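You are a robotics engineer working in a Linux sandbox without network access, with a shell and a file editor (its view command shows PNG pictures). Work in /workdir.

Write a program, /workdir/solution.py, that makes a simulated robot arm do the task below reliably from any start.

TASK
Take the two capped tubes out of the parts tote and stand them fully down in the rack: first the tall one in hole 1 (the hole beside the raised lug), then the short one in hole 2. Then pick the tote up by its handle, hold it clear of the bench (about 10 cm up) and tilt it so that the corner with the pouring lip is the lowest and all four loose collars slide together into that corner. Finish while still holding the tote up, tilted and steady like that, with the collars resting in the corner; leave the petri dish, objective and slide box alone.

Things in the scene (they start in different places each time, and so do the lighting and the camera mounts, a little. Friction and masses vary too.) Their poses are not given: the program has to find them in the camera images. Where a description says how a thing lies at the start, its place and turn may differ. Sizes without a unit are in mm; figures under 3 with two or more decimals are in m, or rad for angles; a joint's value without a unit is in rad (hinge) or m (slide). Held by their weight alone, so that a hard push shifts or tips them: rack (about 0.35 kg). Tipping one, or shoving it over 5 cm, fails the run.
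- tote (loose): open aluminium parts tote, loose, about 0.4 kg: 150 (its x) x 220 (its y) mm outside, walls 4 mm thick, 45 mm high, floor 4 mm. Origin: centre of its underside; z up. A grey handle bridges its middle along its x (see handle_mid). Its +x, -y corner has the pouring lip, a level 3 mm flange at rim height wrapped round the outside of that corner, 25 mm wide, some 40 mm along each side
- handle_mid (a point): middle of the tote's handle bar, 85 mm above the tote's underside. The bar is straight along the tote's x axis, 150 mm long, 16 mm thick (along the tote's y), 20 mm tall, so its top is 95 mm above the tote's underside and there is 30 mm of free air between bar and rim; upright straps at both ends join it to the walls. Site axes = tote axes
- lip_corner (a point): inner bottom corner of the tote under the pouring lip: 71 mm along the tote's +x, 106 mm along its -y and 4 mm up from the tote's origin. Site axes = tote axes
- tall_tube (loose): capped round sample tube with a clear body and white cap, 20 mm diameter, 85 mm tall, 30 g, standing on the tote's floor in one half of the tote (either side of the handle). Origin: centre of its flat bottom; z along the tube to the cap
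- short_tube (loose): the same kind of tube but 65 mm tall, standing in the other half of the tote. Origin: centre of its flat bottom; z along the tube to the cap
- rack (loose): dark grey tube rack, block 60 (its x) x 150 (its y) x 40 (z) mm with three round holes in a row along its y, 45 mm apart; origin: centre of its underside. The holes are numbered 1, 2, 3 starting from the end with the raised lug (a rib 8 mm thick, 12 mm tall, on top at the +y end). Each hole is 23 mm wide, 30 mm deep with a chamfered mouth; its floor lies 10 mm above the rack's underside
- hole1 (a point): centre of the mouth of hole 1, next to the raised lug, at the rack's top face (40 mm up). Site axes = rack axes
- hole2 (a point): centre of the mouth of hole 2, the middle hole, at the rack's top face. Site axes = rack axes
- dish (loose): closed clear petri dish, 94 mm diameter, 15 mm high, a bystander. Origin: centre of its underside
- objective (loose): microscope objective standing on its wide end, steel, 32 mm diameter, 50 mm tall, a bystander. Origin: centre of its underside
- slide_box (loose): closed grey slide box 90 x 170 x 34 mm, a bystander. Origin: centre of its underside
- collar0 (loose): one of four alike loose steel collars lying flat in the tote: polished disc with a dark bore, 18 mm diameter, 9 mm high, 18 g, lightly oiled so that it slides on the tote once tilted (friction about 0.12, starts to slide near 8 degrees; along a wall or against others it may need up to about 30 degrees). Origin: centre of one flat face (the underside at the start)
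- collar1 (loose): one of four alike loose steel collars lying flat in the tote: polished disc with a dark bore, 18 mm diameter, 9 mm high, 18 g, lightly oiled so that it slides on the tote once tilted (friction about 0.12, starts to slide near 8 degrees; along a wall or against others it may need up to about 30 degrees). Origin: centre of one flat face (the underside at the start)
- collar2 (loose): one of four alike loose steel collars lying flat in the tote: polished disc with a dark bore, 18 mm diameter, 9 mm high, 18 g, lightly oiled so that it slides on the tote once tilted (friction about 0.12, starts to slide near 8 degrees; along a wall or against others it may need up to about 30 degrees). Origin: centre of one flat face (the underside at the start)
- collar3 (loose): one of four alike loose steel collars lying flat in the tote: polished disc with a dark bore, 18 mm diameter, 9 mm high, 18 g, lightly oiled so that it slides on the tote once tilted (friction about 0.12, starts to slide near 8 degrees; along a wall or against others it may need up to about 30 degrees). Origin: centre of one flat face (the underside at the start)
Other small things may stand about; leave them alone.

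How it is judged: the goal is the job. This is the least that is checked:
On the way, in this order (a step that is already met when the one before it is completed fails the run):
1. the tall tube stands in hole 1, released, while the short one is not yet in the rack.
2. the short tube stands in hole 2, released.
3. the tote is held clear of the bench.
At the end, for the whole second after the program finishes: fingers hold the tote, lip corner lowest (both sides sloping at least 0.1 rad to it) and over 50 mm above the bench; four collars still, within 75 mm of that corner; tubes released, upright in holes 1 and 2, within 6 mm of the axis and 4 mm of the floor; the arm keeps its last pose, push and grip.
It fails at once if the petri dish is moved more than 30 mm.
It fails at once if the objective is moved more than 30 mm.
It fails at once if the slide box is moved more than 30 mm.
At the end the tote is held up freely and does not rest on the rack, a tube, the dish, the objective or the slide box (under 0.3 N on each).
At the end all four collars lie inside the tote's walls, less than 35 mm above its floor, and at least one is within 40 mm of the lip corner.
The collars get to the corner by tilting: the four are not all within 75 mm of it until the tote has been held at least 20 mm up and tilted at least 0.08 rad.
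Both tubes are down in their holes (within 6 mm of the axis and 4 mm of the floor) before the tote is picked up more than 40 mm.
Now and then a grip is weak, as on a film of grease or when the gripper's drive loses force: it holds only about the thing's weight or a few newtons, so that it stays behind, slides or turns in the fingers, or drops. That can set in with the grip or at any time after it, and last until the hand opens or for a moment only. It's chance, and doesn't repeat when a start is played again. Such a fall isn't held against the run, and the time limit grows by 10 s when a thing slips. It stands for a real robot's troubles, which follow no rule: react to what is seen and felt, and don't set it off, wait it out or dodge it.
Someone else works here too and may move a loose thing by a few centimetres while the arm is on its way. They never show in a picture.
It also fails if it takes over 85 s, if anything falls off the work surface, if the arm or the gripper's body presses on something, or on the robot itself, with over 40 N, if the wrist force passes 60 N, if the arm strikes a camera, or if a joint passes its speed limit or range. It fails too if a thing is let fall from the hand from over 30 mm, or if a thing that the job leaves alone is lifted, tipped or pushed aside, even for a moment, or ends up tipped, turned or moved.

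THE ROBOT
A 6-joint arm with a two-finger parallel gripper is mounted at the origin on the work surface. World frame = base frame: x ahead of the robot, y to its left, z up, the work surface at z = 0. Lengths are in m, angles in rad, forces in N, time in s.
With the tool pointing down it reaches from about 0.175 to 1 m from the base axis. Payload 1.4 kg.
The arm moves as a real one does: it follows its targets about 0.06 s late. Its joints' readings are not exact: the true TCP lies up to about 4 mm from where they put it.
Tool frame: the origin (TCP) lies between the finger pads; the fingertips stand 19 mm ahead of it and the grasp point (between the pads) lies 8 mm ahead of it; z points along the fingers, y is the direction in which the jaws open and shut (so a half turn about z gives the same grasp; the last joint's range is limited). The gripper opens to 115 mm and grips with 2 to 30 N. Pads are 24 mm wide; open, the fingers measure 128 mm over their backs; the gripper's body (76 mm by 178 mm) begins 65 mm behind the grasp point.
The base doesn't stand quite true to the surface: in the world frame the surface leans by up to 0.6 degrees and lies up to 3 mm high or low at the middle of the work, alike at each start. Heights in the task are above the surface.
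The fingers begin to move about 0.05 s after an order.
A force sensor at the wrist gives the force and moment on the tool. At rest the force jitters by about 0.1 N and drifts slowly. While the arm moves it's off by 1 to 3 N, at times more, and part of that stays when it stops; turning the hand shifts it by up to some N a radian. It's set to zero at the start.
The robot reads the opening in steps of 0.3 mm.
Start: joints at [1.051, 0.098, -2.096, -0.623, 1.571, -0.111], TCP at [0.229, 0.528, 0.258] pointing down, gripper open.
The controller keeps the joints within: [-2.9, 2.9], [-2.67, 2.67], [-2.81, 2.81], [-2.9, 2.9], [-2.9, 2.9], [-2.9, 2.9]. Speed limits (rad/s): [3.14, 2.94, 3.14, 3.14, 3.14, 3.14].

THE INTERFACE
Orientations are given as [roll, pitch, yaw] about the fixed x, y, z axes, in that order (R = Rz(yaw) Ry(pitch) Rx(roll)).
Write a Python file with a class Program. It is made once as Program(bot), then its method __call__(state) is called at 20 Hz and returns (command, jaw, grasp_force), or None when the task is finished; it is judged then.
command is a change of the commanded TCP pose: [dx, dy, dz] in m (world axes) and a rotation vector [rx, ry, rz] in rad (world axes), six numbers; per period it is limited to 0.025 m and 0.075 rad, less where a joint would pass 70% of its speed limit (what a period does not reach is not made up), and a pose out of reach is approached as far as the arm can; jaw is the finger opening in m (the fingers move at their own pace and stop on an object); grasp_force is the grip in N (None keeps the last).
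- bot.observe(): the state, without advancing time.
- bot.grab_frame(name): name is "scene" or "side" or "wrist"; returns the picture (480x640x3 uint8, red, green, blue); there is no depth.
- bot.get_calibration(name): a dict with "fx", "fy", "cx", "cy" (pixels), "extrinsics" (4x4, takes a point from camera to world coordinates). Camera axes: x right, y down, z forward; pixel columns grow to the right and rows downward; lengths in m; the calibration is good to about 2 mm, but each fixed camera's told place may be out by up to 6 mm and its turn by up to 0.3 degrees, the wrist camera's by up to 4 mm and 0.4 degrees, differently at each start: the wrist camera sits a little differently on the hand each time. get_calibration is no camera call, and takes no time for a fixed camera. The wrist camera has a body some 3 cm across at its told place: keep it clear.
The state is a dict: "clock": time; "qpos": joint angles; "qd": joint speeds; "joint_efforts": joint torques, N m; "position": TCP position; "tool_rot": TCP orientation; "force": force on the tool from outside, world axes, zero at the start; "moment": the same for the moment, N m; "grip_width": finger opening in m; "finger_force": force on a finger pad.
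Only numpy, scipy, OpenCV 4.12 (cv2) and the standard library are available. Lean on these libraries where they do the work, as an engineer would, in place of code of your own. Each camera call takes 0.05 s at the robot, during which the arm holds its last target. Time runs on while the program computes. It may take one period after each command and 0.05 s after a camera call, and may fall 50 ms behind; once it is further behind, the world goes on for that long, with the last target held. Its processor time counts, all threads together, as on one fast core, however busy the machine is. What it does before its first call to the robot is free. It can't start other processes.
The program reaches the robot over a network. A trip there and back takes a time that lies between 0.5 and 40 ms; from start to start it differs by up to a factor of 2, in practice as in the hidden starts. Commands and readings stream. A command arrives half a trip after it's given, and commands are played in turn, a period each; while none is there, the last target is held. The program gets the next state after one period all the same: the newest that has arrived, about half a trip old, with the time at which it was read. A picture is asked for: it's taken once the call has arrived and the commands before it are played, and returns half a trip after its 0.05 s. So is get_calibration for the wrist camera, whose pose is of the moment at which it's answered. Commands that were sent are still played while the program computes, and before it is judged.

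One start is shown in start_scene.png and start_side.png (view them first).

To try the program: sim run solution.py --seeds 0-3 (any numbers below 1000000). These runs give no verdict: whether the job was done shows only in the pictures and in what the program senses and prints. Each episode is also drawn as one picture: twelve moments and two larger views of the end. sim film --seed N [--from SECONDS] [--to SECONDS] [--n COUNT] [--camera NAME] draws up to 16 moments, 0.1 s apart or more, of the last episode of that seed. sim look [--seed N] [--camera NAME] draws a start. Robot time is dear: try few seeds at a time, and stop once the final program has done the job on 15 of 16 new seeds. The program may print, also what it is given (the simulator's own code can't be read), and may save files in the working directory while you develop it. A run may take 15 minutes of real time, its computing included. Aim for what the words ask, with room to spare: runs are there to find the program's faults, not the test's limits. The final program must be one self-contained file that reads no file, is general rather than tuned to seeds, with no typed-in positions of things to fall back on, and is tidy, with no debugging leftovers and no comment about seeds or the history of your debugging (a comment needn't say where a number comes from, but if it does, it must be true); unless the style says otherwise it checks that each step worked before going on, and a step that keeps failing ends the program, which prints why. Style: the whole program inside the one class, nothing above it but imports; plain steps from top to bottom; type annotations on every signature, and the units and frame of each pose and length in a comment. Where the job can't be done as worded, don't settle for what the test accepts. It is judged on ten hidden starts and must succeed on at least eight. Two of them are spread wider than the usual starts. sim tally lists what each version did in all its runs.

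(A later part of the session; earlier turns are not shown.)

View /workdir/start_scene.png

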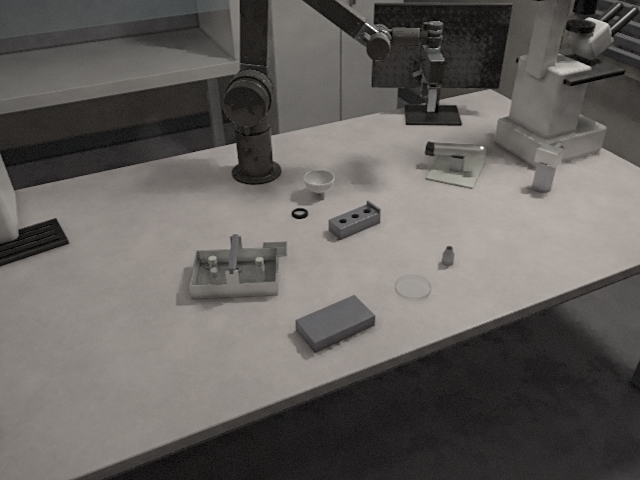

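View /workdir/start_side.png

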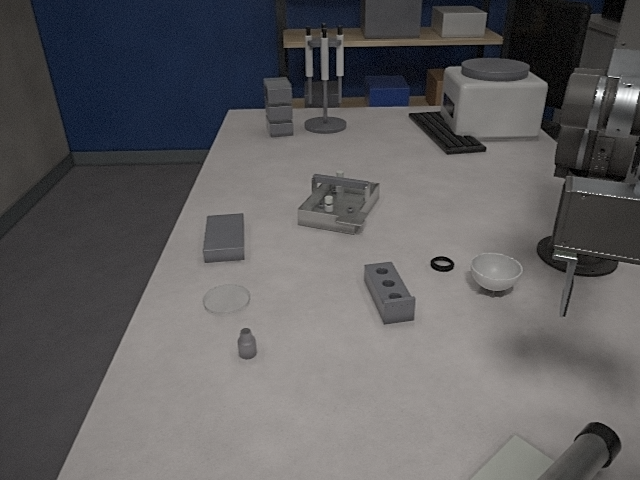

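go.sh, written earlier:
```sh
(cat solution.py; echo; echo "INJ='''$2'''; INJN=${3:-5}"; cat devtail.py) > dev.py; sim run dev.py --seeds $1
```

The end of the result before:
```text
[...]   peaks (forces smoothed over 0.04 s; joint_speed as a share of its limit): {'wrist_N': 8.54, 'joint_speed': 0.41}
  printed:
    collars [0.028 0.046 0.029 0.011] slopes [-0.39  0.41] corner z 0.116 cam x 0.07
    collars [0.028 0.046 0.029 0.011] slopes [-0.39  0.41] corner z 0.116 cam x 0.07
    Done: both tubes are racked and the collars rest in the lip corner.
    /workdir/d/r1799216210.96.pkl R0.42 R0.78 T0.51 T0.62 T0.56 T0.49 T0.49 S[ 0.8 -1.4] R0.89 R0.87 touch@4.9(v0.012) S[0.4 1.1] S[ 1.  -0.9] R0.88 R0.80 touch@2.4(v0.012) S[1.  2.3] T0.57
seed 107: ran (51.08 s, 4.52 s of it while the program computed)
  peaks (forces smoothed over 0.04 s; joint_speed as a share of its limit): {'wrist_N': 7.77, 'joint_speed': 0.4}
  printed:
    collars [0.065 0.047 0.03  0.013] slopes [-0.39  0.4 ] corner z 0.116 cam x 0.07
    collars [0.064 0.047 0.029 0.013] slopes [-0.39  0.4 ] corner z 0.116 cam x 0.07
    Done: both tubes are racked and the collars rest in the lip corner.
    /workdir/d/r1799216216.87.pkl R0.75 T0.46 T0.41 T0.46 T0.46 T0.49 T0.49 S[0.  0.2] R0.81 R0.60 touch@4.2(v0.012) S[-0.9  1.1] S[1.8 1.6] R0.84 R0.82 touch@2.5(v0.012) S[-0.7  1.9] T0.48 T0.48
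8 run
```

```bash
cd /workdir && cat solution.py
```

```bash
cd /workdir && cat devtail.py go.sh show.py off5.py; sim tally | tail -30
```

```text
from typing import Any, Callable, Generator, NamedTuple, Optional, Sequence

import cv2
import numpy as np
from scipy.optimize import least_squares
from scipy.spatial.transform import Rotation


class Program:
    """Racks the two tubes, then lifts the tote and tilts its collars into the lip corner.

    Lengths are in m, angles in rad, forces in N and times in s, unless a comment says mm.
    A pose is a 4x4 matrix from a thing's own frame to the world frame, unless its comment
    names another frame; a point passed to _apply(pose, point) is in that pose's own frame.
    Things are found by matching their edges to the pictures: roughly with the fixed cameras,
    then exactly with the wrist camera just before they are touched. Scores and supports
    are shares of a thing's edges that a picture shows, from 0 to 1.
    """

    class Failed(Exception):
        """A step did not work; the text says why."""

    class View(NamedTuple):
        image: np.ndarray  # per pixel: log brightness over the usual one, and two colour differences
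        clear: np.ndarray  # per pixel: 1 where the hand is not in the way
        lens: np.ndarray  # 3x3 camera matrix, pixels
        camera: np.ndarray  # pose of the camera
        tool: np.ndarray  # pose of the TCP when the picture was taken

    class Shape(NamedTuple):
        edges: np.ndarray  # n x 2 x 3 ends of straight edges, own frame
        outline: np.ndarray  # the level ones among them that a search from above goes by
        solids: np.ndarray  # n x 2 x 3 opposite corners of boxes that hide edges, own frame
        mark: Optional[np.ndarray] = None  # the edges that tell one end from the other
        plain: float = 0.0  # radius within which its outline's inside shows no edges
        white: Sequence[float] = ()  # places along its own x that are brighter than the bench
        length: float = 0.0  # for a tube, which stands along its own z: its length

    class Tube(NamedTuple):
        name: str
        length: float  # m, along its own z
        hole_y: float  # m, its hole's place along the rack's y
        depth: float  # m, how far the fingertips reach down past its top

    Command = tuple[np.ndarray, float, float]  # TCP change (m, rad; world axes), jaw (m), grip (N)
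    Steps = Generator[Command, None, Any]

    PERIOD = 0.05  # s
    TRIES = 5
    TUBES = (Tube("tall tube", 0.085, 0.045, 0.034), Tube("short tube", 0.065, 0.0, 0.028))
    TUBE_RADIUS = 0.0098  # m, as it looks: the cap is a polygon
    TOTE_FLOOR = 0.004  # m, tote frame z
    HANDLE_MID = np.array([0.0, 0.0, 0.085])  # m, tote frame
    LIP_CORNER = np.array([0.071, -0.106, 0.004])  # m, tote frame
    RACK_TOP = 0.040  # m, rack frame z
    HOLE_FLOOR = 0.010  # m, rack frame z
    FINGERTIP = 0.019  # m, tool frame z
    TRAVEL_Z = 0.20  # m, world z of the TCP at which a carried tube clears the tote and rack
    POUR_TILT = 0.60  # rad from level
    FULLY_OPEN = 0.115  # m between the pads
    RELEASE_JAW = 0.036  # m between the pads
    TUBE_GRIP = 15.0  # N
    LIGHT_GRIP = 6.0  # N
    TOTE_GRIP = 30.0  # N

    def __init__(self, bot: Any) -> None:
        cv2.setNumThreads(1)
        self.bot = bot
        self.tote_shape = self._make_tote()
        self.rack_shape = self._make_rack()
        self.collar_shape = self._make_collar()
        self.state: dict = {}
        self.goal = np.eye(4)  # pose at which the TCP is wanted now
        self.told_mount = np.eye(4)  # pose of the wrist camera as the robot tells it, tool frame
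        self.true_mount = np.eye(4)  # pose of the wrist camera as measured, tool frame
        self.tote = np.eye(4)  # pose of the tote as last seen
        self.rack = np.eye(4)  # pose of the rack as last seen
        self.feet: dict[Program.Tube, np.ndarray] = {}  # where tubes were seen to stand, tote frame
        self.racked: list[Program.Tube] = []
        self.held: Optional[np.ndarray] = None  # pose of the thing in the fingers, tool frame
        self.left_at: Optional[np.ndarray] = None  # world point at which it last left the fingers
        self.jaw = self.FULLY_OPEN  # m, opening that is ordered now
        self.grip = self.TUBE_GRIP  # N, force that is ordered now
        self.steps = self._job()

    def __call__(self, state: dict) -> Optional[Command]:
        self.state = state
        try:
            return next(self.steps, None)
        except self.Failed as reason:
            print(f"Stopped: {reason}")
            return None

    # ---------------------------------------------------------------- the job

    def _job(self) -> Steps:
        self.goal = self._tool()
        self._calibrate_wrist_camera()
        fixed = self._fixed_views()
        self.tote = self._find_on_bench(self.tote_shape, fixed)
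        self.rack = self._find_on_bench(self.rack_shape, fixed)
        yield from self._retry("finding the rack", self._survey_rack)
        for tube in self.TUBES:
            yield from self._retry(f"racking the {tube.name}", self._rack_tube, tube)
            self.racked.append(tube)
            self.left_at = None
        if not (yield from self._retry("tilting the tote", self._pour)):
            raise self.Failed("the tote is held tilted, but not all four collars are seen at rest in the corner")
        print("Done: both tubes are racked and the collars rest in the lip corner.")

    def _retry(self, what: str, step: Callable[..., Steps], *args: Any) -> Steps:
        """Runs a step until it works, going up to travelling height after each failure."""
        for _ in range(self.TRIES):
            try:
                return (yield from step(*args))
            except self.Failed as reason:
                print(f"{self.state['clock']:.1f} s, {what}: {reason}")
            yield from self._rise(watch=False)
        raise self.Failed(f"{what} failed {self.TRIES} times")

    def _survey_rack(self) -> Steps:
        """Looks at the whole rack, to be sure which end has the lug."""
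        yield from self._move(self._above(self._apply(self.rack, (0, 0, 0.25)), self._yaw(self.goal), 0.055))
        view = yield from self._steady_look()
        self._locate_rack(view)
        self.rack = self._right_way_round(self.rack_shape, view, self.rack)

    # ---------------------------------------------------------------- the tubes

    def _rack_tube(self, tube: Tube) -> Steps:
        """Gets the tube into its hole from wherever it is: in the tote, in the hand or dropped."""
        if self.held is None and self._left_over(self.rack, 0.08):
            if (yield from self._is_racked(tube)):
                return
        if self.held is None:
            yield from self._pick(tube)
        yield from self._insert(tube)
        if not (yield from self._is_racked(tube)):
            raise self.Failed("it is not standing in its hole")

    def _left_over(self, pose: np.ndarray, radius: float) -> bool:
        """Whether the tube left the fingers within radius of the thing at this pose, seen from above."""
        return self.left_at is not None and np.linalg.norm((self.left_at - pose[:3, 3])[:2]) < radius

    def _pick(self, tube: Tube) -> Steps:
        """Takes the tube from where it stands in the tote, or else from where it fell."""
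        if tube not in self.feet and (self.left_at is None or self._left_over(self.tote, 0.14)):
            yield from self._survey_tote(tube)
        if tube in self.feet:
            yield from self._pick_from_tote(tube)
        elif self.left_at is not None:
            yield from self._pick_fallen(tube)
        else:
            raise self.Failed("it is not seen standing in the tote")

    def _survey_tote(self, tube: Tube) -> Steps:
        """Looks into the tote from three places and notes where this tube and any later one stand."""
        self.jaw = self.FULLY_OPEN
        near = np.copysign(0.055, np.linalg.solve(self.tote, self.goal[:, 3])[1])  # tote frame y
        views = []
        for y in (near, 0, -near):
            yield from self._move(self._above(self._apply(self.tote, (0, y, 0.19)), self._yaw(self.tote), 0.05))
            view = yield from self._steady_look()
            self._locate_tote(view)
            views.append(self._seen_from(self.tote, view))
        wanted = self.TUBES[self.TUBES.index(tube):]
        options = [[self._search(self._make_tube(one.length), views, (0, y, self.TOTE_FLOOR), (0.062, 0.040), 0.0008)[0]
                    for one, y in zip(wanted, halves)] for halves in ((-0.057, 0.057), (0.057, -0.057))]
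        best = max(options, key=lambda option: sum(score for score, _ in option))
        least = 0.05 if self.left_at is None else 0.15  # a tube that was handled may no longer be standing
        self.feet = {one: pose[:3, 3] for one, (score, pose) in zip(wanted, best) if score > least}

    def _pick_from_tote(self, tube: Tube) -> Steps:
        """Takes the standing tube from above, with the jaws opening along the handle."""
        foot = self.feet.pop(tube)  # tote frame
        side = np.sign(foot[1])
        dodge = side * max(0.027 - abs(foot[1]), 0) * self.tote[:3, 1]  # world shift that clears the handle
        self.jaw = 0.045
        hover = self._above(self._apply(self.tote, (foot[0], foot[1], 0.13)) + dodge,
                            self._yaw(self.tote) + side * np.pi / 2, insist=abs(foot[1]) < 0.04)
        yield from self._move(hover, from_above=True)
        yield from self._settle()
        pose = self._standing_at(tube, self._look("wrist"), self._apply(self.tote, foot))
        if pose is None:
            raise self.Failed("it is no longer where it was seen")
        grasp = hover.copy()
        grasp[:3, 3] = self._apply(pose, (0, 0, tube.length - tube.depth + self.FINGERTIP)) + dodge
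        yield from self._descend(grasp)
        yield from self._take(self._pose(pose[:3, 3], (0, 0, self._yaw(grasp))), 0.020, self.TUBE_GRIP)
        yield from self._carry(self._rise(), grasp)

    def _pick_fallen(self, tube: Tube) -> Steps:
        """Takes a lying tube near its cap, with the hand leaning so that it can stand the tube up."""
        pose = yield from self._find_fallen(tube)
        self.jaw = 0.032
        # lean: from upright toward the cap; twist: about the tool's z, which puts the camera low or high.
        for lean, twist in ((0.55, 0), (0.75, 0), (0.75, np.pi), (0.55, np.pi), (0.45, 0), (0.45, np.pi)):
            # The lower corner of the fingertips goes 7 mm past the tube's axis, 9 mm from its top (tube frame).
            corner = self._pose((-0.007, 0, tube.length - 0.009), (0, -np.pi / 2 - lean, 0))
            grasp = pose @ corner @ self._pose((-0.012, 0, -self.FINGERTIP), (0, 0, twist))
            if self._can_reach(grasp, self.jaw, 2.7):
                break
        else:
            raise self.Failed("it lies where the hand cannot get at it")
        yield from self._move(self._pose((0, 0, self.TRAVEL_Z - grasp[2, 3])) @ grasp)
        yield from self._move(self._pose((0, 0, 0.045)) @ grasp, 0.25)
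        yield from self._descend(grasp)
        yield from self._take(pose, 0.020, self.TUBE_GRIP)
        yield from self._carry(self._rise(), grasp)

    def _find_fallen(self, tube: Tube) -> Steps:
        """Looks around the place where the tube left the fingers; returns its pose, with its x up."""
        self.jaw = self.FULLY_OPEN
        shape, start = self._make_tube(tube.length), self.left_at
        for dx, dy in ((0, 0), (0.16, 0), (-0.12, 0), (0.05, 0.25), (0.05, -0.25)):  # world axes
            spot = np.array([np.clip(start[0] + dx, 0.30, 0.80), np.clip(start[1] + dy, -0.45, 0.45), 0.27])
            yield from self._move(self._above(spot, 0.0, 0.03))
            far = yield from self._steady_look()
            score, pose = self._lying_near(tube, far, spot)
            if score < 0.26:
                continue
            middle = self._apply(pose, (0, 0, tube.length / 2))
            yield from self._move(self._above(np.r_[middle[:2], 0.16], self._yaw(self.goal)))
            yield from self._settle()
            near = self._look("wrist")
            turned = [pose @ self._pose(turn=(yaw, 0, 0)) for yaw in np.arange(-0.09, 0.1, 0.03)]
            score, pose = self._match(shape, near, turned, self._shifts(range(-5, 6), range(-5, 6), (-2, 0, 2)))
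            if score > 0.22:
                self.left_at = middle
                return self._fit(shape, [near, far], pose, (0.0005, 0.002, 0.002, 0.02, 0, 0))
            yield from self._rise()
        raise self.Failed("it is not seen lying anywhere near")

    def _lying_near(self, tube: Tube, view: View, point: np.ndarray) -> tuple[float, np.ndarray]:
        """Score and pose of the best match for the tube lying near a world point, or on top of the rack."""
        shape, half = self._make_tube(tube.length), 500 * tube.length  # mm, like the outline: x runs to the cap
        ends = np.array([(28 - half, 47.5 - half), (half - 13, half)])  # of the label and the cap
        outline = np.vstack([self._path((a, y, 14), (b, y, 14)) for a, b in ends for y in (-10, 10)]
                            + [self._path((x, -8, 14), (x, 8, 14)) for x in ends.ravel()])
        lying = self.Shape(outline, outline, shape.solids, white=tuple(ends.mean(1) / 1000))
        lay = self._pose((-tube.length / 2, 0, 0.010), np.pi * np.sqrt([0.5, 0, 0.5]))  # the tube in that frame
        yaws, best = np.arange(40) * np.pi / 20, (-1.0, lay)
        for centre, span in (((*point[:2], self.rack[2, 3]), (0.16, 0.25)),
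                             (self._apply(self.rack, (0, 0, self.RACK_TOP)), (0.08, 0.08))):
            for _, rough in self._search(lying, [view], centre, span, 0.002, yaws, count=2):
                on_rack = np.all(np.abs(np.linalg.solve(self.rack, rough[:, 3])[:2]) < (0.04, 0.085))
                if on_rack != (centre[2] > self.rack[2, 3]):
                    continue
                turned = [rough @ self._pose(turn=(0, 0, yaw)) @ lay for yaw in np.arange(-0.15, 0.16, 0.03)]
                score, pose = self._match(shape, view, turned, self._shifts(range(-4, 5), range(-4, 5), (0, 3)))
                whites = self._apply(pose, [(0, 0, 0.037), (0, 0, tube.length - 0.006)]) + (0, 0, 0.008)
                score += min(self._sample(view.image, self._project(view, whites)[None])[..., 0].min() + 0.1, 0)
                best = max(best, (score, pose), key=lambda match: match[0])
        return best

    def _insert(self, tube: Tube) -> Steps:
        """Stands the held tube in its hole and lets go of it."""
        def tube_at(height: float, nudge: Sequence[float] = (0, 0)) -> np.ndarray:
            """The TCP pose that holds the tube upright, its foot this high over the hole's floor.

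            nudge shifts it along the tube's own x and y.
            """
            foot = self._apply(self.rack, (0, tube.hole_y, self.HOLE_FLOOR + height))
            return self._pose(foot, (0, 0, heading)) @ self._pose((*nudge, 0)) @ np.linalg.inv(self.held)

        # Choose the hand's heading: clear of everything known, with the least turning.
< truncated lines 267-711 >
... _shifts(xs: Sequence[float], ys: Sequence[float], zs: Sequence[float]) -> np.ndarray:
        """All combinations of x, y and z given in mm, as n x 3 in m."""
        return np.stack(np.meshgrid(xs, ys, zs), -1).reshape(-1, 3) / 1000

    @staticmethod
    def _edge_map(image: np.ndarray, clear: np.ndarray, faint: float) -> np.ndarray:
        """Per pixel: cos and sin of twice the edge's angle, and 1; all fading out for slopes under faint."""
        dx = cv2.Sobel(image, cv2.CV_32F, 1, 0, scale=1 / 8)
        dy = cv2.Sobel(image, cv2.CV_32F, 0, 1, scale=1 / 8)
        xx, yy, xy = (cv2.transform(product, np.ones((1, 3))) for product in (dx * dx, dy * dy, dx * dy))
        weight = clear / (xx + yy + np.float32(faint ** 2))
        return cv2.GaussianBlur(cv2.merge([(yy - xx) * weight, -2 * xy * weight, (xx + yy) * weight]), (0, 0), 0.8)

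    def _edges_from_above(self, view: View, corner: np.ndarray, cell: float, size: np.ndarray) -> np.ndarray:
        """Edge map and brightness of the picture cast on a level grid that starts at the world point corner."""
        grid = np.array([[cell, 0, corner[0]], [0, cell, corner[1]], [0, 0, corner[2]], [0, 0, 1]])
        warp = view.lens @ np.linalg.inv(view.camera)[:3] @ grid
        flags = cv2.INTER_LINEAR | cv2.WARP_INVERSE_MAP
        image = cv2.warpPerspective(view.image, warp, tuple(size), flags=flags, borderMode=cv2.BORDER_REPLICATE)
        clear = cv2.warpPerspective(view.clear, warp, tuple(size), flags=flags)
        bright = np.clip(cv2.GaussianBlur(image[..., 0], (0, 0), 1.0), -0.6, 0.2) * clear
        return np.dstack([self._edge_map(image, clear, 0.006 + 5 * cell), bright])

    def _search(self, shape: Shape, views: list[View], centre: Sequence[float], reach: Sequence[float],
                cell: float, yaws: Sequence[float] = (0.0,), count: int = 1) -> list[tuple[float, np.ndarray]]:
        """Tries the shape level at every yaw and grid point within reach (x, y) of a world point.

        Returns the count best matches, each as a score of at most 1 and a pose.
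        """
        rim = int(np.linalg.norm(shape.outline[..., :2], axis=2).max() / cell) + 2
        half = np.round(np.array(reach) / cell).astype(int)
        scores = np.zeros((len(yaws), 2 * half[1] + 1, 2 * half[0] + 1), np.float32)
        total = np.zeros(len(yaws), np.float32)
        for height in np.unique(shape.outline[:, 0, 2]):
            corner = centre + np.r_[-(half + rim) * cell, height]
            seen = sum(self._edges_from_above(view, corner, cell, 2 * (half + rim) + 1) for view in views) / len(views)
            seen = np.ascontiguousarray(seen[..., [0, 1] + [2] * bool(shape.plain) + [3] * bool(shape.white)])
            level = shape.outline[shape.outline[:, 0, 2] == height]
            for index, yaw in enumerate(yaws):
                template = np.zeros((2 * rim + 1, 2 * rim + 1, seen.shape[2]), np.float32)
                for start, end in self._apply(self._pose(turn=(0, 0, yaw)), level)[..., :2] / cell + rim:
                    angle = 2 * np.arctan2(end[1] - start[1], end[0] - start[0])
                    cv2.line(template, np.round(start).astype(int), np.round(end).astype(int),
                             (np.cos(angle), np.sin(angle)))
                drawn = np.count_nonzero(template.any(2))
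                if shape.plain:
                    inside = shape.plain / cell
                    cv2.circle(template, (rim, rim), round(inside), (0, 0, -drawn / (np.pi * inside ** 2)), -1)
                for x in np.array(shape.white) / cell:
                    template[round(rim + x * np.sin(yaw)), round(rim + x * np.cos(yaw)), 2] = 0.4 * drawn
                scores[index] += cv2.matchTemplate(seen, template, cv2.TM_CCORR)
                total[index] += drawn
        scores /= total[:, None, None]
        matches = []
        for _ in range(count):
            index, row, column = np.unravel_index(scores.argmax(), scores.shape)
            place = centre + np.r_[((column, row) - half) * cell, 0]
            matches.append((float(scores[index, row, column]), self._pose(place, (0, 0, yaws[index]))))
            rows, columns = np.ogrid[:scores.shape[1], :scores.shape[2]]
            scores[:, np.hypot(rows - row, columns - column) < 1.4 * rim] = -1
        return matches

    def _visible(self, shape: Shape, view: View, pose: np.ndarray) -> tuple[np.ndarray, np.ndarray]:
        """Points along the shape's edges that the camera can see, and the edges' directions; own frame."""
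        eye = np.linalg.solve(pose, view.camera[:, 3])[:3]
        edges = self._tube_edges_facing(shape, eye) if shape.length else shape.edges
        along = edges[:, 1] - edges[:, 0]
        lengths = np.linalg.norm(along, axis=1)
        counts = np.ceil(lengths / 0.003).astype(int)
        shares = np.concatenate([(np.arange(count) + 0.5) / count for count in counts])
        points = np.repeat(edges[:, 0], counts, 0) + shares[:, None] * np.repeat(along, counts, 0)
        directions = np.repeat(along / lengths[:, None], counts, 0)
        rays = eye - points + 1e-9
        crossings = (shape.solids[None] - points[:, None, None]) / rays[:, None, None]
        enter, leave = crossings.min(2).max(2), crossings.max(2).min(2)
        hidden = (leave > np.maximum(enter, 0) + 0.003).any(1)
        keep = ~hidden & (self._sample(view.clear, self._project(view, self._apply(pose, points))[None])[0] > 0.99)
        return points[keep], directions[keep]

    def _tube_edges_facing(self, shape: Shape, eye: np.ndarray) -> np.ndarray:
        """The parts of a tube's rings that face an eye point, and its two flanks; own frame."""
        middles = shape.edges.mean(1)
        facing = ((eye - middles)[:, :2] * middles[:, :2]).sum(1) > 0
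        facing |= (middles[:, 2] > shape.length - 0.001) & (eye[2] > shape.length)
        across = self.TUBE_RADIUS * np.array([-eye[1], eye[0], 0]) / np.hypot(*eye[:2])
        flanks = [(side * across, side * across + (0, 0, shape.length)) for side in (-1, 1)]
        return np.vstack([shape.edges[facing], flanks]) if np.hypot(*eye[:2]) > 0.03 else shape.edges[facing]

    def _nearest_edges(self, shape: Shape, view: View, pose: np.ndarray, reach: int) -> tuple[np.ndarray, ...]:
        """Looks across each visible edge point for the strongest image edge within reach pixels.

        Returns the points (own frame), the pixels found, the edges' normals in the picture
        and a weight from 0 (no edge) to 1.
        """
        points, directions = self._visible(shape, view, pose)
        if not len(points):
            return points, np.empty((0, 2)), np.empty((0, 2)), np.empty(0)
        pixels = self._project(view, self._apply(pose, points))
        tangents = self._project(view, self._apply(pose, points + 1e-4 * directions)) - pixels
        tangents /= np.linalg.norm(tangents, axis=1, keepdims=True)
        normals = tangents[:, ::-1] * (-1, 1)
        offsets = np.arange(-reach - 0.75, reach + 0.8, 0.25)
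        across = pixels[:, None] + offsets[:, None] * normals[:, None]
        profile = sum(self._sample(view.image, across + shift * tangents[:, None]) for shift in (-1.5, 0, 1.5)) / 3
        slope = np.linalg.norm(profile[:, 4:] - profile[:, :-4], axis=2)
        peaks = slope[:, 1:-1] * ((slope[:, 1:-1] >= slope[:, :-2]) & (slope[:, 1:-1] >= slope[:, 2:]))
        offsets = offsets[3:-3]
        best = (peaks / (1 + (offsets / reach) ** 2)).argmax(1)
        strength = peaks[np.arange(len(best)), best] ** 2
        return points, pixels + offsets[best, None] * normals, normals, strength / (strength + 0.02 ** 2)

    def _fit(self, shape: Shape, views: list[View], pose: np.ndarray, slack: Sequence[float],
             reaches: Sequence[int] = (3, 2, 2)) -> np.ndarray:
        """Refines a pose until the shape's edges lie on those in the pictures.

        slack is how far the pose may be out along and about its own x, y and z; 0 fixes it.
        """
        def moved(change: np.ndarray) -> np.ndarray:
            return pose @ self._pose(*np.split(change * slack, 2))

        def misfit(change: np.ndarray) -> np.ndarray:
            trial = moved(change)
            gaps = [((self._project(view, self._apply(trial, points)) - pixels) * normals).sum(1) * weights
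                    for view, (points, pixels, normals, weights) in zip(views, found)]
            return np.concatenate(gaps + [0.5 * change])

        change = np.zeros(6)
        for reach in reaches:
            found = [self._nearest_edges(shape, view, moved(change), reach) for view in views]
            change = least_squares(misfit, change, loss="cauchy", f_scale=reach / 3, max_nfev=6).x
        return moved(change)

    def _support(self, shape: Shape, view: View, pose: np.ndarray) -> float:
        """The share of the shape's visible edges that the picture shows where this pose puts them."""
        points, pixels, _, weights = self._nearest_edges(shape, view, pose, 2)
        gaps = np.linalg.norm(self._project(view, self._apply(pose, points)) - pixels, axis=1)
        return float(np.sum(weights * (gaps < 0.9)) / max(len(points), 20))

    # ---------------------------------------------------------------- shapes (given in mm, own frame)

    def _make_tote(self) -> Shape:
        """Its solids: floor, handle bar, four walls, two straps and the two wings of the lip."""
        lip = self._path((35, -110, 45), (35, -135, 45), (100, -135, 45), (100, -70, 45), (75, -70, 45))
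        rim = self._path((35, -110, 45), (-75, -110, 45), (-75, 110, 45), (75, 110, 45), (75, -70, 45))
        base, handle = self._rectangle(75, 110, 0), self._rectangle(74, 7.5, 94)
        edges = [lip, rim, base, handle, self._rectangle(71, 106, 45), self._rectangle(71, 106, 4)]
        outline = [lip, base, handle, self._rectangle(73, 108, 45)]
        solids = [((-75, -110, 0), (75, 110, 4)), ((-74, -7.5, 75), (74, 7.5, 94)),
                  ((-75, -110, 0), (-71, 110, 45)), ((71, -110, 0), (75, 110, 45)),
                  ((-75, -110, 0), (75, -106, 45)), ((-75, 106, 0), (75, 110, 45)),
                  ((-75, -17, 45), (-71, 17, 87)), ((71, -17, 45), (75, 17, 87)),
                  ((35, -135, 42), (100, -110, 45)), ((75, -135, 42), (100, -70, 45))]
        return self.Shape(np.vstack(edges), np.vstack(outline), np.array(solids) / 1000, lip)

    def _make_rack(self) -> Shape:
        """Its bevels and chamfers put the edges that show a little inside the block's size."""
        x, y, z = 29.7, 74.7, 39.5
        top = self._path((-x, 67, z), (-x, -y, z), (x, -y, z), (x, 67, z), (-x, 67, z))
        lug = self._path((-x, 67, z + 12), (-x, y, z + 12), (x, y, z + 12), (x, 67, z + 12), (-x, 67, z + 12))
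        holes = [self._circle(11.9, z) + (0, hole_y, 0) for hole_y in (-0.045, 0, 0.045)]
        edges = np.vstack([top, lug, self._rectangle(30, 75, 0), *holes])
        solids = [((-x, -y, 0), (x, y, z)), ((-x, 67, 0), (x, y, z + 12))]
        return self.Shape(edges, edges, np.array(solids) / 1000, lug)

    def _make_tube(self, length: float) -> Shape:
        """Its rings: the foot, both edges of the label and both edges of the cap."""
        rings = [self._circle(1000 * self.TUBE_RADIUS, z) for z in (0, 28, 47.5, 1000 * length - 13, 1000 * length)]
        return self.Shape(np.vstack(rings), rings[-1], np.empty((0, 2, 3)), plain=0.007, length=length)

    def _make_collar(self) -> Shape:
        """Its top face: the rim and the bore."""
        face = np.vstack([self._circle(9, 9), self._circle(4.5, 9)])
        return self.Shape(face, face, np.empty((0, 2, 3)))

    @staticmethod
    def _path(*corners: Sequence[float]) -> np.ndarray:
        """The edges, in m, that join corners given in mm."""
        return np.stack([corners[:-1], corners[1:]], axis=1) / 1000

    def _rectangle(self, x: float, y: float, z: float) -> np.ndarray:
        """A level rectangle about the z axis; half sides and height in mm."""
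        return self._path((x, y, z), (-x, y, z), (-x, -y, z), (x, -y, z), (x, y, z))

    def _circle(self, radius: float, z: float) -> np.ndarray:
        """A level circle about the z axis; radius and height in mm."""
        return self._path(*[(radius * np.cos(a), radius * np.sin(a), z) for a in np.linspace(0, 2 * np.pi, 33)])

    # ---------------------------------------------------------------- geometry

    def _tool(self) -> np.ndarray:
        """The pose of the TCP as the joints read it."""
        return self._pose(self.state["position"], Rotation.from_euler("xyz", self.state["tool_rot"]).as_rotvec())

    def _wrist(self, pose: np.ndarray) -> np.ndarray:
        """How a TCP pose is tipped outward, tipped sideways and twisted: roughly the wrist's three joints."""
        upright = self._pose(turn=(0, 0, -self._bearing(pose[:3, 3]))) @ pose @ self._pose(turn=(np.pi, 0, 0))
        return Rotation.from_matrix(upright[:3, :3]).as_euler("YXZ")

    def _between(self, start: np.ndarray, end: np.ndarray, share: float) -> np.ndarray:
        """The TCP pose a share of the way along a straight line, with the wrist turning evenly."""
        place = start[:3, 3] + share * (end[:3, 3] - start[:3, 3])
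        wrist = Rotation.from_euler("YXZ", (1 - share) * self._wrist(start) + share * self._wrist(end))
        turn = Rotation.from_euler("z", self._bearing(place)) * wrist * Rotation.from_euler("x", np.pi)
        return self._pose(place, turn.as_rotvec())

    @staticmethod
    def _bearing(point: np.ndarray) -> float:
        """The direction in which the arm points to reach a world point; its wrist is 64 mm off that plane."""
        return float(np.arctan2(point[1], point[0]) - np.arcsin(0.064 / np.hypot(point[0], point[1])))

    @staticmethod
    def _ease(share: float) -> float:
        return (1 - np.cos(np.pi * np.clip(share, 0, 1))) / 2

    @staticmethod
    def _pose(place: Sequence[float] = (0, 0, 0), turn: Sequence[float] = (0, 0, 0)) -> np.ndarray:
        """The pose with this origin and rotation vector."""
        pose = np.eye(4)
        pose[:3, :3], pose[:3, 3] = cv2.Rodrigues(np.array(turn, float))[0], place
        return pose

    @staticmethod
    def _yaw(pose: np.ndarray) -> float:
        return float(np.arctan2(pose[1, 0], pose[0, 0]))

    @staticmethod
    def _apply(pose: np.ndarray, points: Any) -> np.ndarray:
        """Takes points from the pose's own frame to the frame the pose is given in."""
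        return np.asarray(points) @ pose[:3, :3].T + pose[:3, 3]

    @staticmethod
    def _project(view: View, points: np.ndarray) -> np.ndarray:
        """The pixels at which world points appear."""
        rays = (points - view.camera[:3, 3]) @ view.camera[:3, :3] @ view.lens.T
        return rays[..., :2] / rays[..., 2:]

    @staticmethod
    def _sample(image: np.ndarray, pixels: np.ndarray) -> np.ndarray:
        return cv2.remap(image, pixels.astype(np.float32), None, cv2.INTER_LINEAR)
```

```text


import pickle as _pk, time as _t
_Base = Program
class Program(_Base):
    def __init__(s, bot):
        s._rec=[]; s._tr=[]; s._log=[]
        super().__init__(bot)
    def log(s,*a):
        print(round(s.state['clock'],2),*[np.round(x,4).tolist() if isinstance(x,(np.ndarray,float,np.floating)) else x for x in a])
    def _refine(s,sh,v,g):
        r=super()._refine(sh,v,g); s._log.append(('T' if sh is s.tote_shape else 'R')+'%.2f'%r[0]); return r
    def _standing_at(s,t,v,f):
        r=super()._standing_at(t,v,f); s._log.append('S'+('-' if r is None else str(((r[:2,3]-f[:2])*1e3).round(1)))); return r
    def _collars_in_corner(s,v):
        r=super()._collars_in_corner(v); T=s._tool()@np.linalg.inv(v.tool)
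        print('collars',np.linalg.norm(r-s.LIP_CORNER,axis=1).round(3),'slopes',T[2,:2].round(2),'corner z',s._apply(T,s.LIP_CORNER)[2].round(3),'cam x',v.camera[0,3].round(2)); return r
    def _feel_to(s,e,sp,l):
        r=yield from super()._feel_to(e,sp,l)
        if r: s._log.append('touch@%.1f(v%.3f)'%(1e3*(s.state['position'][2]-e[2,3]),sp))
        return r
    def _make_view(s,name,rgb,told):
        s._rec.append((name,rgb,told,s.state,s.tote.copy(),s.rack.copy())); return super()._make_view(name,rgb,told)
    def __call__(s,st):
        try: c=super().__call__(st)
        except Exception:
            import traceback; print(traceback.format_exc()); c=None
        if c is not None and INJ:
            k=s._inj=getattr(s,'_inj',0)
            if k==0 and s.held is not None and eval(INJ): s._inj=k=1; print('INJECT',st['clock'],st['position'].round(3))
            if 0<k<=INJN: s._inj+=1; c=(c[0],st['grip_width']+0.002 if k==1 else s._w,c[2]); s._w=c[1]
        if c is not None and INJ and st['clock']>TMAX: c=None
        s._tr.append((st,s.goal.copy(),s.jaw))
        if c is None or (st['clock']>83 and len(s._tr)%20==0):
            s._fn=getattr(s,'_fn',f'/workdir/d/r{_t.time():.2f}.pkl'); print(s._fn,*s._log); _pk.dump((s._rec,s._tr),open(s._fn,'wb'))
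        return c
(cat solution.py; echo; echo "INJ='''$2'''; INJN=${3:-5}; TMAX=${4:-50}"; cat devtail.py) > dev.py; sim run dev.py --seeds $1
import pickle,glob,sys,cv2,numpy as np
f=sys.argv[1] if len(sys.argv)>1 and sys.argv[1]!='-' else sorted(glob.glob('d/r*'))[-1]
rec,tr=pickle.load(open(f,'rb'))
idx=eval(sys.argv[2]) if len(sys.argv)>2 else range(len(rec))
ims=[]
for i in idx:
    im=rec[i][1][...,::-1].copy(); cv2.putText(im,f"{i} t={rec[i][3]['clock']:.1f}",(5,470),0,.8,(0,255,255),2); ims.append(im)
n=3 if len(ims)<=9 else 4 if len(ims)<=16 else 6
while len(ims)%n: ims.append(ims[0]*0)
m=np.vstack([np.hstack(ims[i:i+n]) for i in range(0,len(ims),n)]); cv2.imwrite('m.png',cv2.resize(m,None,fx=3/n,fy=3/n,interpolation=cv2.INTER_AREA))
from off1 import *
Program.log=lambda *a:None
np.set_printoptions(suppress=True,precision=1,linewidth=200)
def load(f):
    rec,tr=pickle.load(open(f,'rb')); b=Bot(); P=Program(b); b.r=rec[0]; P.state=rec[0][3]; P._calibrate_wrist_camera(); V=[]
    for r in rec: b.r=r; V.append(P._look(r[0]))
    return P,rec,V
if __name__=='__main__':
  for f in sorted(glob.glob('d/r*'))[3:]:
    P,rec,V=load(f); print(f)
    for i in range(3,min(len(rec),15)):
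        st=rec[i][3]; v=V[i]; T,K=rec[i][4:6]; p=st['position']
        if np.linalg.norm(p[:2]-K[:2,3])>.09:
            if st['grip_width']>.03:
                t=time.time();q=P._locate(P.tote_shape,v,T); print('  tote',round(P._support(P.tote_shape,v,q),2),q[:3,3]*1e3,round(P._yaw(q),3),round(time.time()-t,2))
        elif st['grip_width']<.03:
            L=.085 if st['clock']<25 else .065; sh=P._make_tube(L); h=P._pose((0,0,.0708 if L>.07 else .0568),(np.pi,0,0)); vh=P._seen_from(v.tool,v)
            sc=[P._match(sh,vh,[h],P._shifts(np.arange(-4,4,.25),np.arange(-1,1.1,.5),[z])) for z in range(-6,10,2)]
            P._hide(v, P._apply(v.tool @ h, 1.15 * sh.edges[:, 0] - (0, 0, 0.075 * L)))
            q=P._locate(P.rack_shape,v,K); j=''
            if p[2]<.16: j=P._fit(P.rack_shape,[V[i-1],v],q,(.002,.002,.004,0,0,.02),(4,3,2,2))[:3,3]*1e3
            print('  rack',round(p[2],2),round(P._support(P.rack_shape,v,q),2),q[:3,3]*1e3,j,'| held',[round(a,2) for a,_ in sc],sc[3][1][:2,3]*1e3)
versions 1-1: 1 runs
version 2, stills.py: 16 runs, on seeds 0-15; peak wrist force 0 N, highest fall 0 mm, largest shift of a thing to be left alone 0 mm
version 3, probe2.py: 4 runs, on seeds 4,8,10,12; peak wrist force 3 N, highest fall 0 mm, largest shift of a thing to be left alone 0 mm
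version 4, dev.py: 1 runs, on seeds 10; peak wrist force 23 N, highest fall 46 mm, largest shift of a thing to be left alone 0 mm
version 5, dev.py: 2 runs, on seeds 8,10; peak wrist force 11 N, highest fall 3 mm, largest shift of a thing to be left alone 0 mm
version 6, dev.py: 6 runs, on seeds 0-5; peak wrist force 24 N, highest fall 3 mm, largest shift of a thing to be left alone 0 mm
version 7, dev.py: 4 runs, on seeds 0-1,4,8; peak wrist force 10 N, highest fall 4 mm, largest shift of a thing to be left alone 0 mm
version 8, dev.py: 3 runs, on seeds 1-2,6; peak wrist force 2 N, highest fall 95 mm, largest shift of a thing to be left alone 0 mm
version 9, dev.py: 3 runs, on seeds 1-2,6; peak wrist force 2 N, highest fall 121 mm, largest shift of a thing to be left alone 0 mm
version 10, dev.py: 3 runs, on seeds 1-2,6; peak wrist force 10 N, highest fall 107 mm, largest shift of a thing to be left alone 0 mm
version 11, dev.py: 2 runs, on seeds 1-2; peak wrist force 9 N, highest fall 99 mm, largest shift of a thing to be left alone 0 mm
version 12, dev.py: 1 runs, on seeds 7; peak wrist force 9 N, highest fall 88 mm, largest shift of a thing to be left alone 0 mm
version 13, dev.py: 8 runs, on seeds 100-107; peak wrist force 9 N, highest fall 4 mm, largest shift of a thing to be left alone 0 mm
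The program as it stands hasn't run.
```

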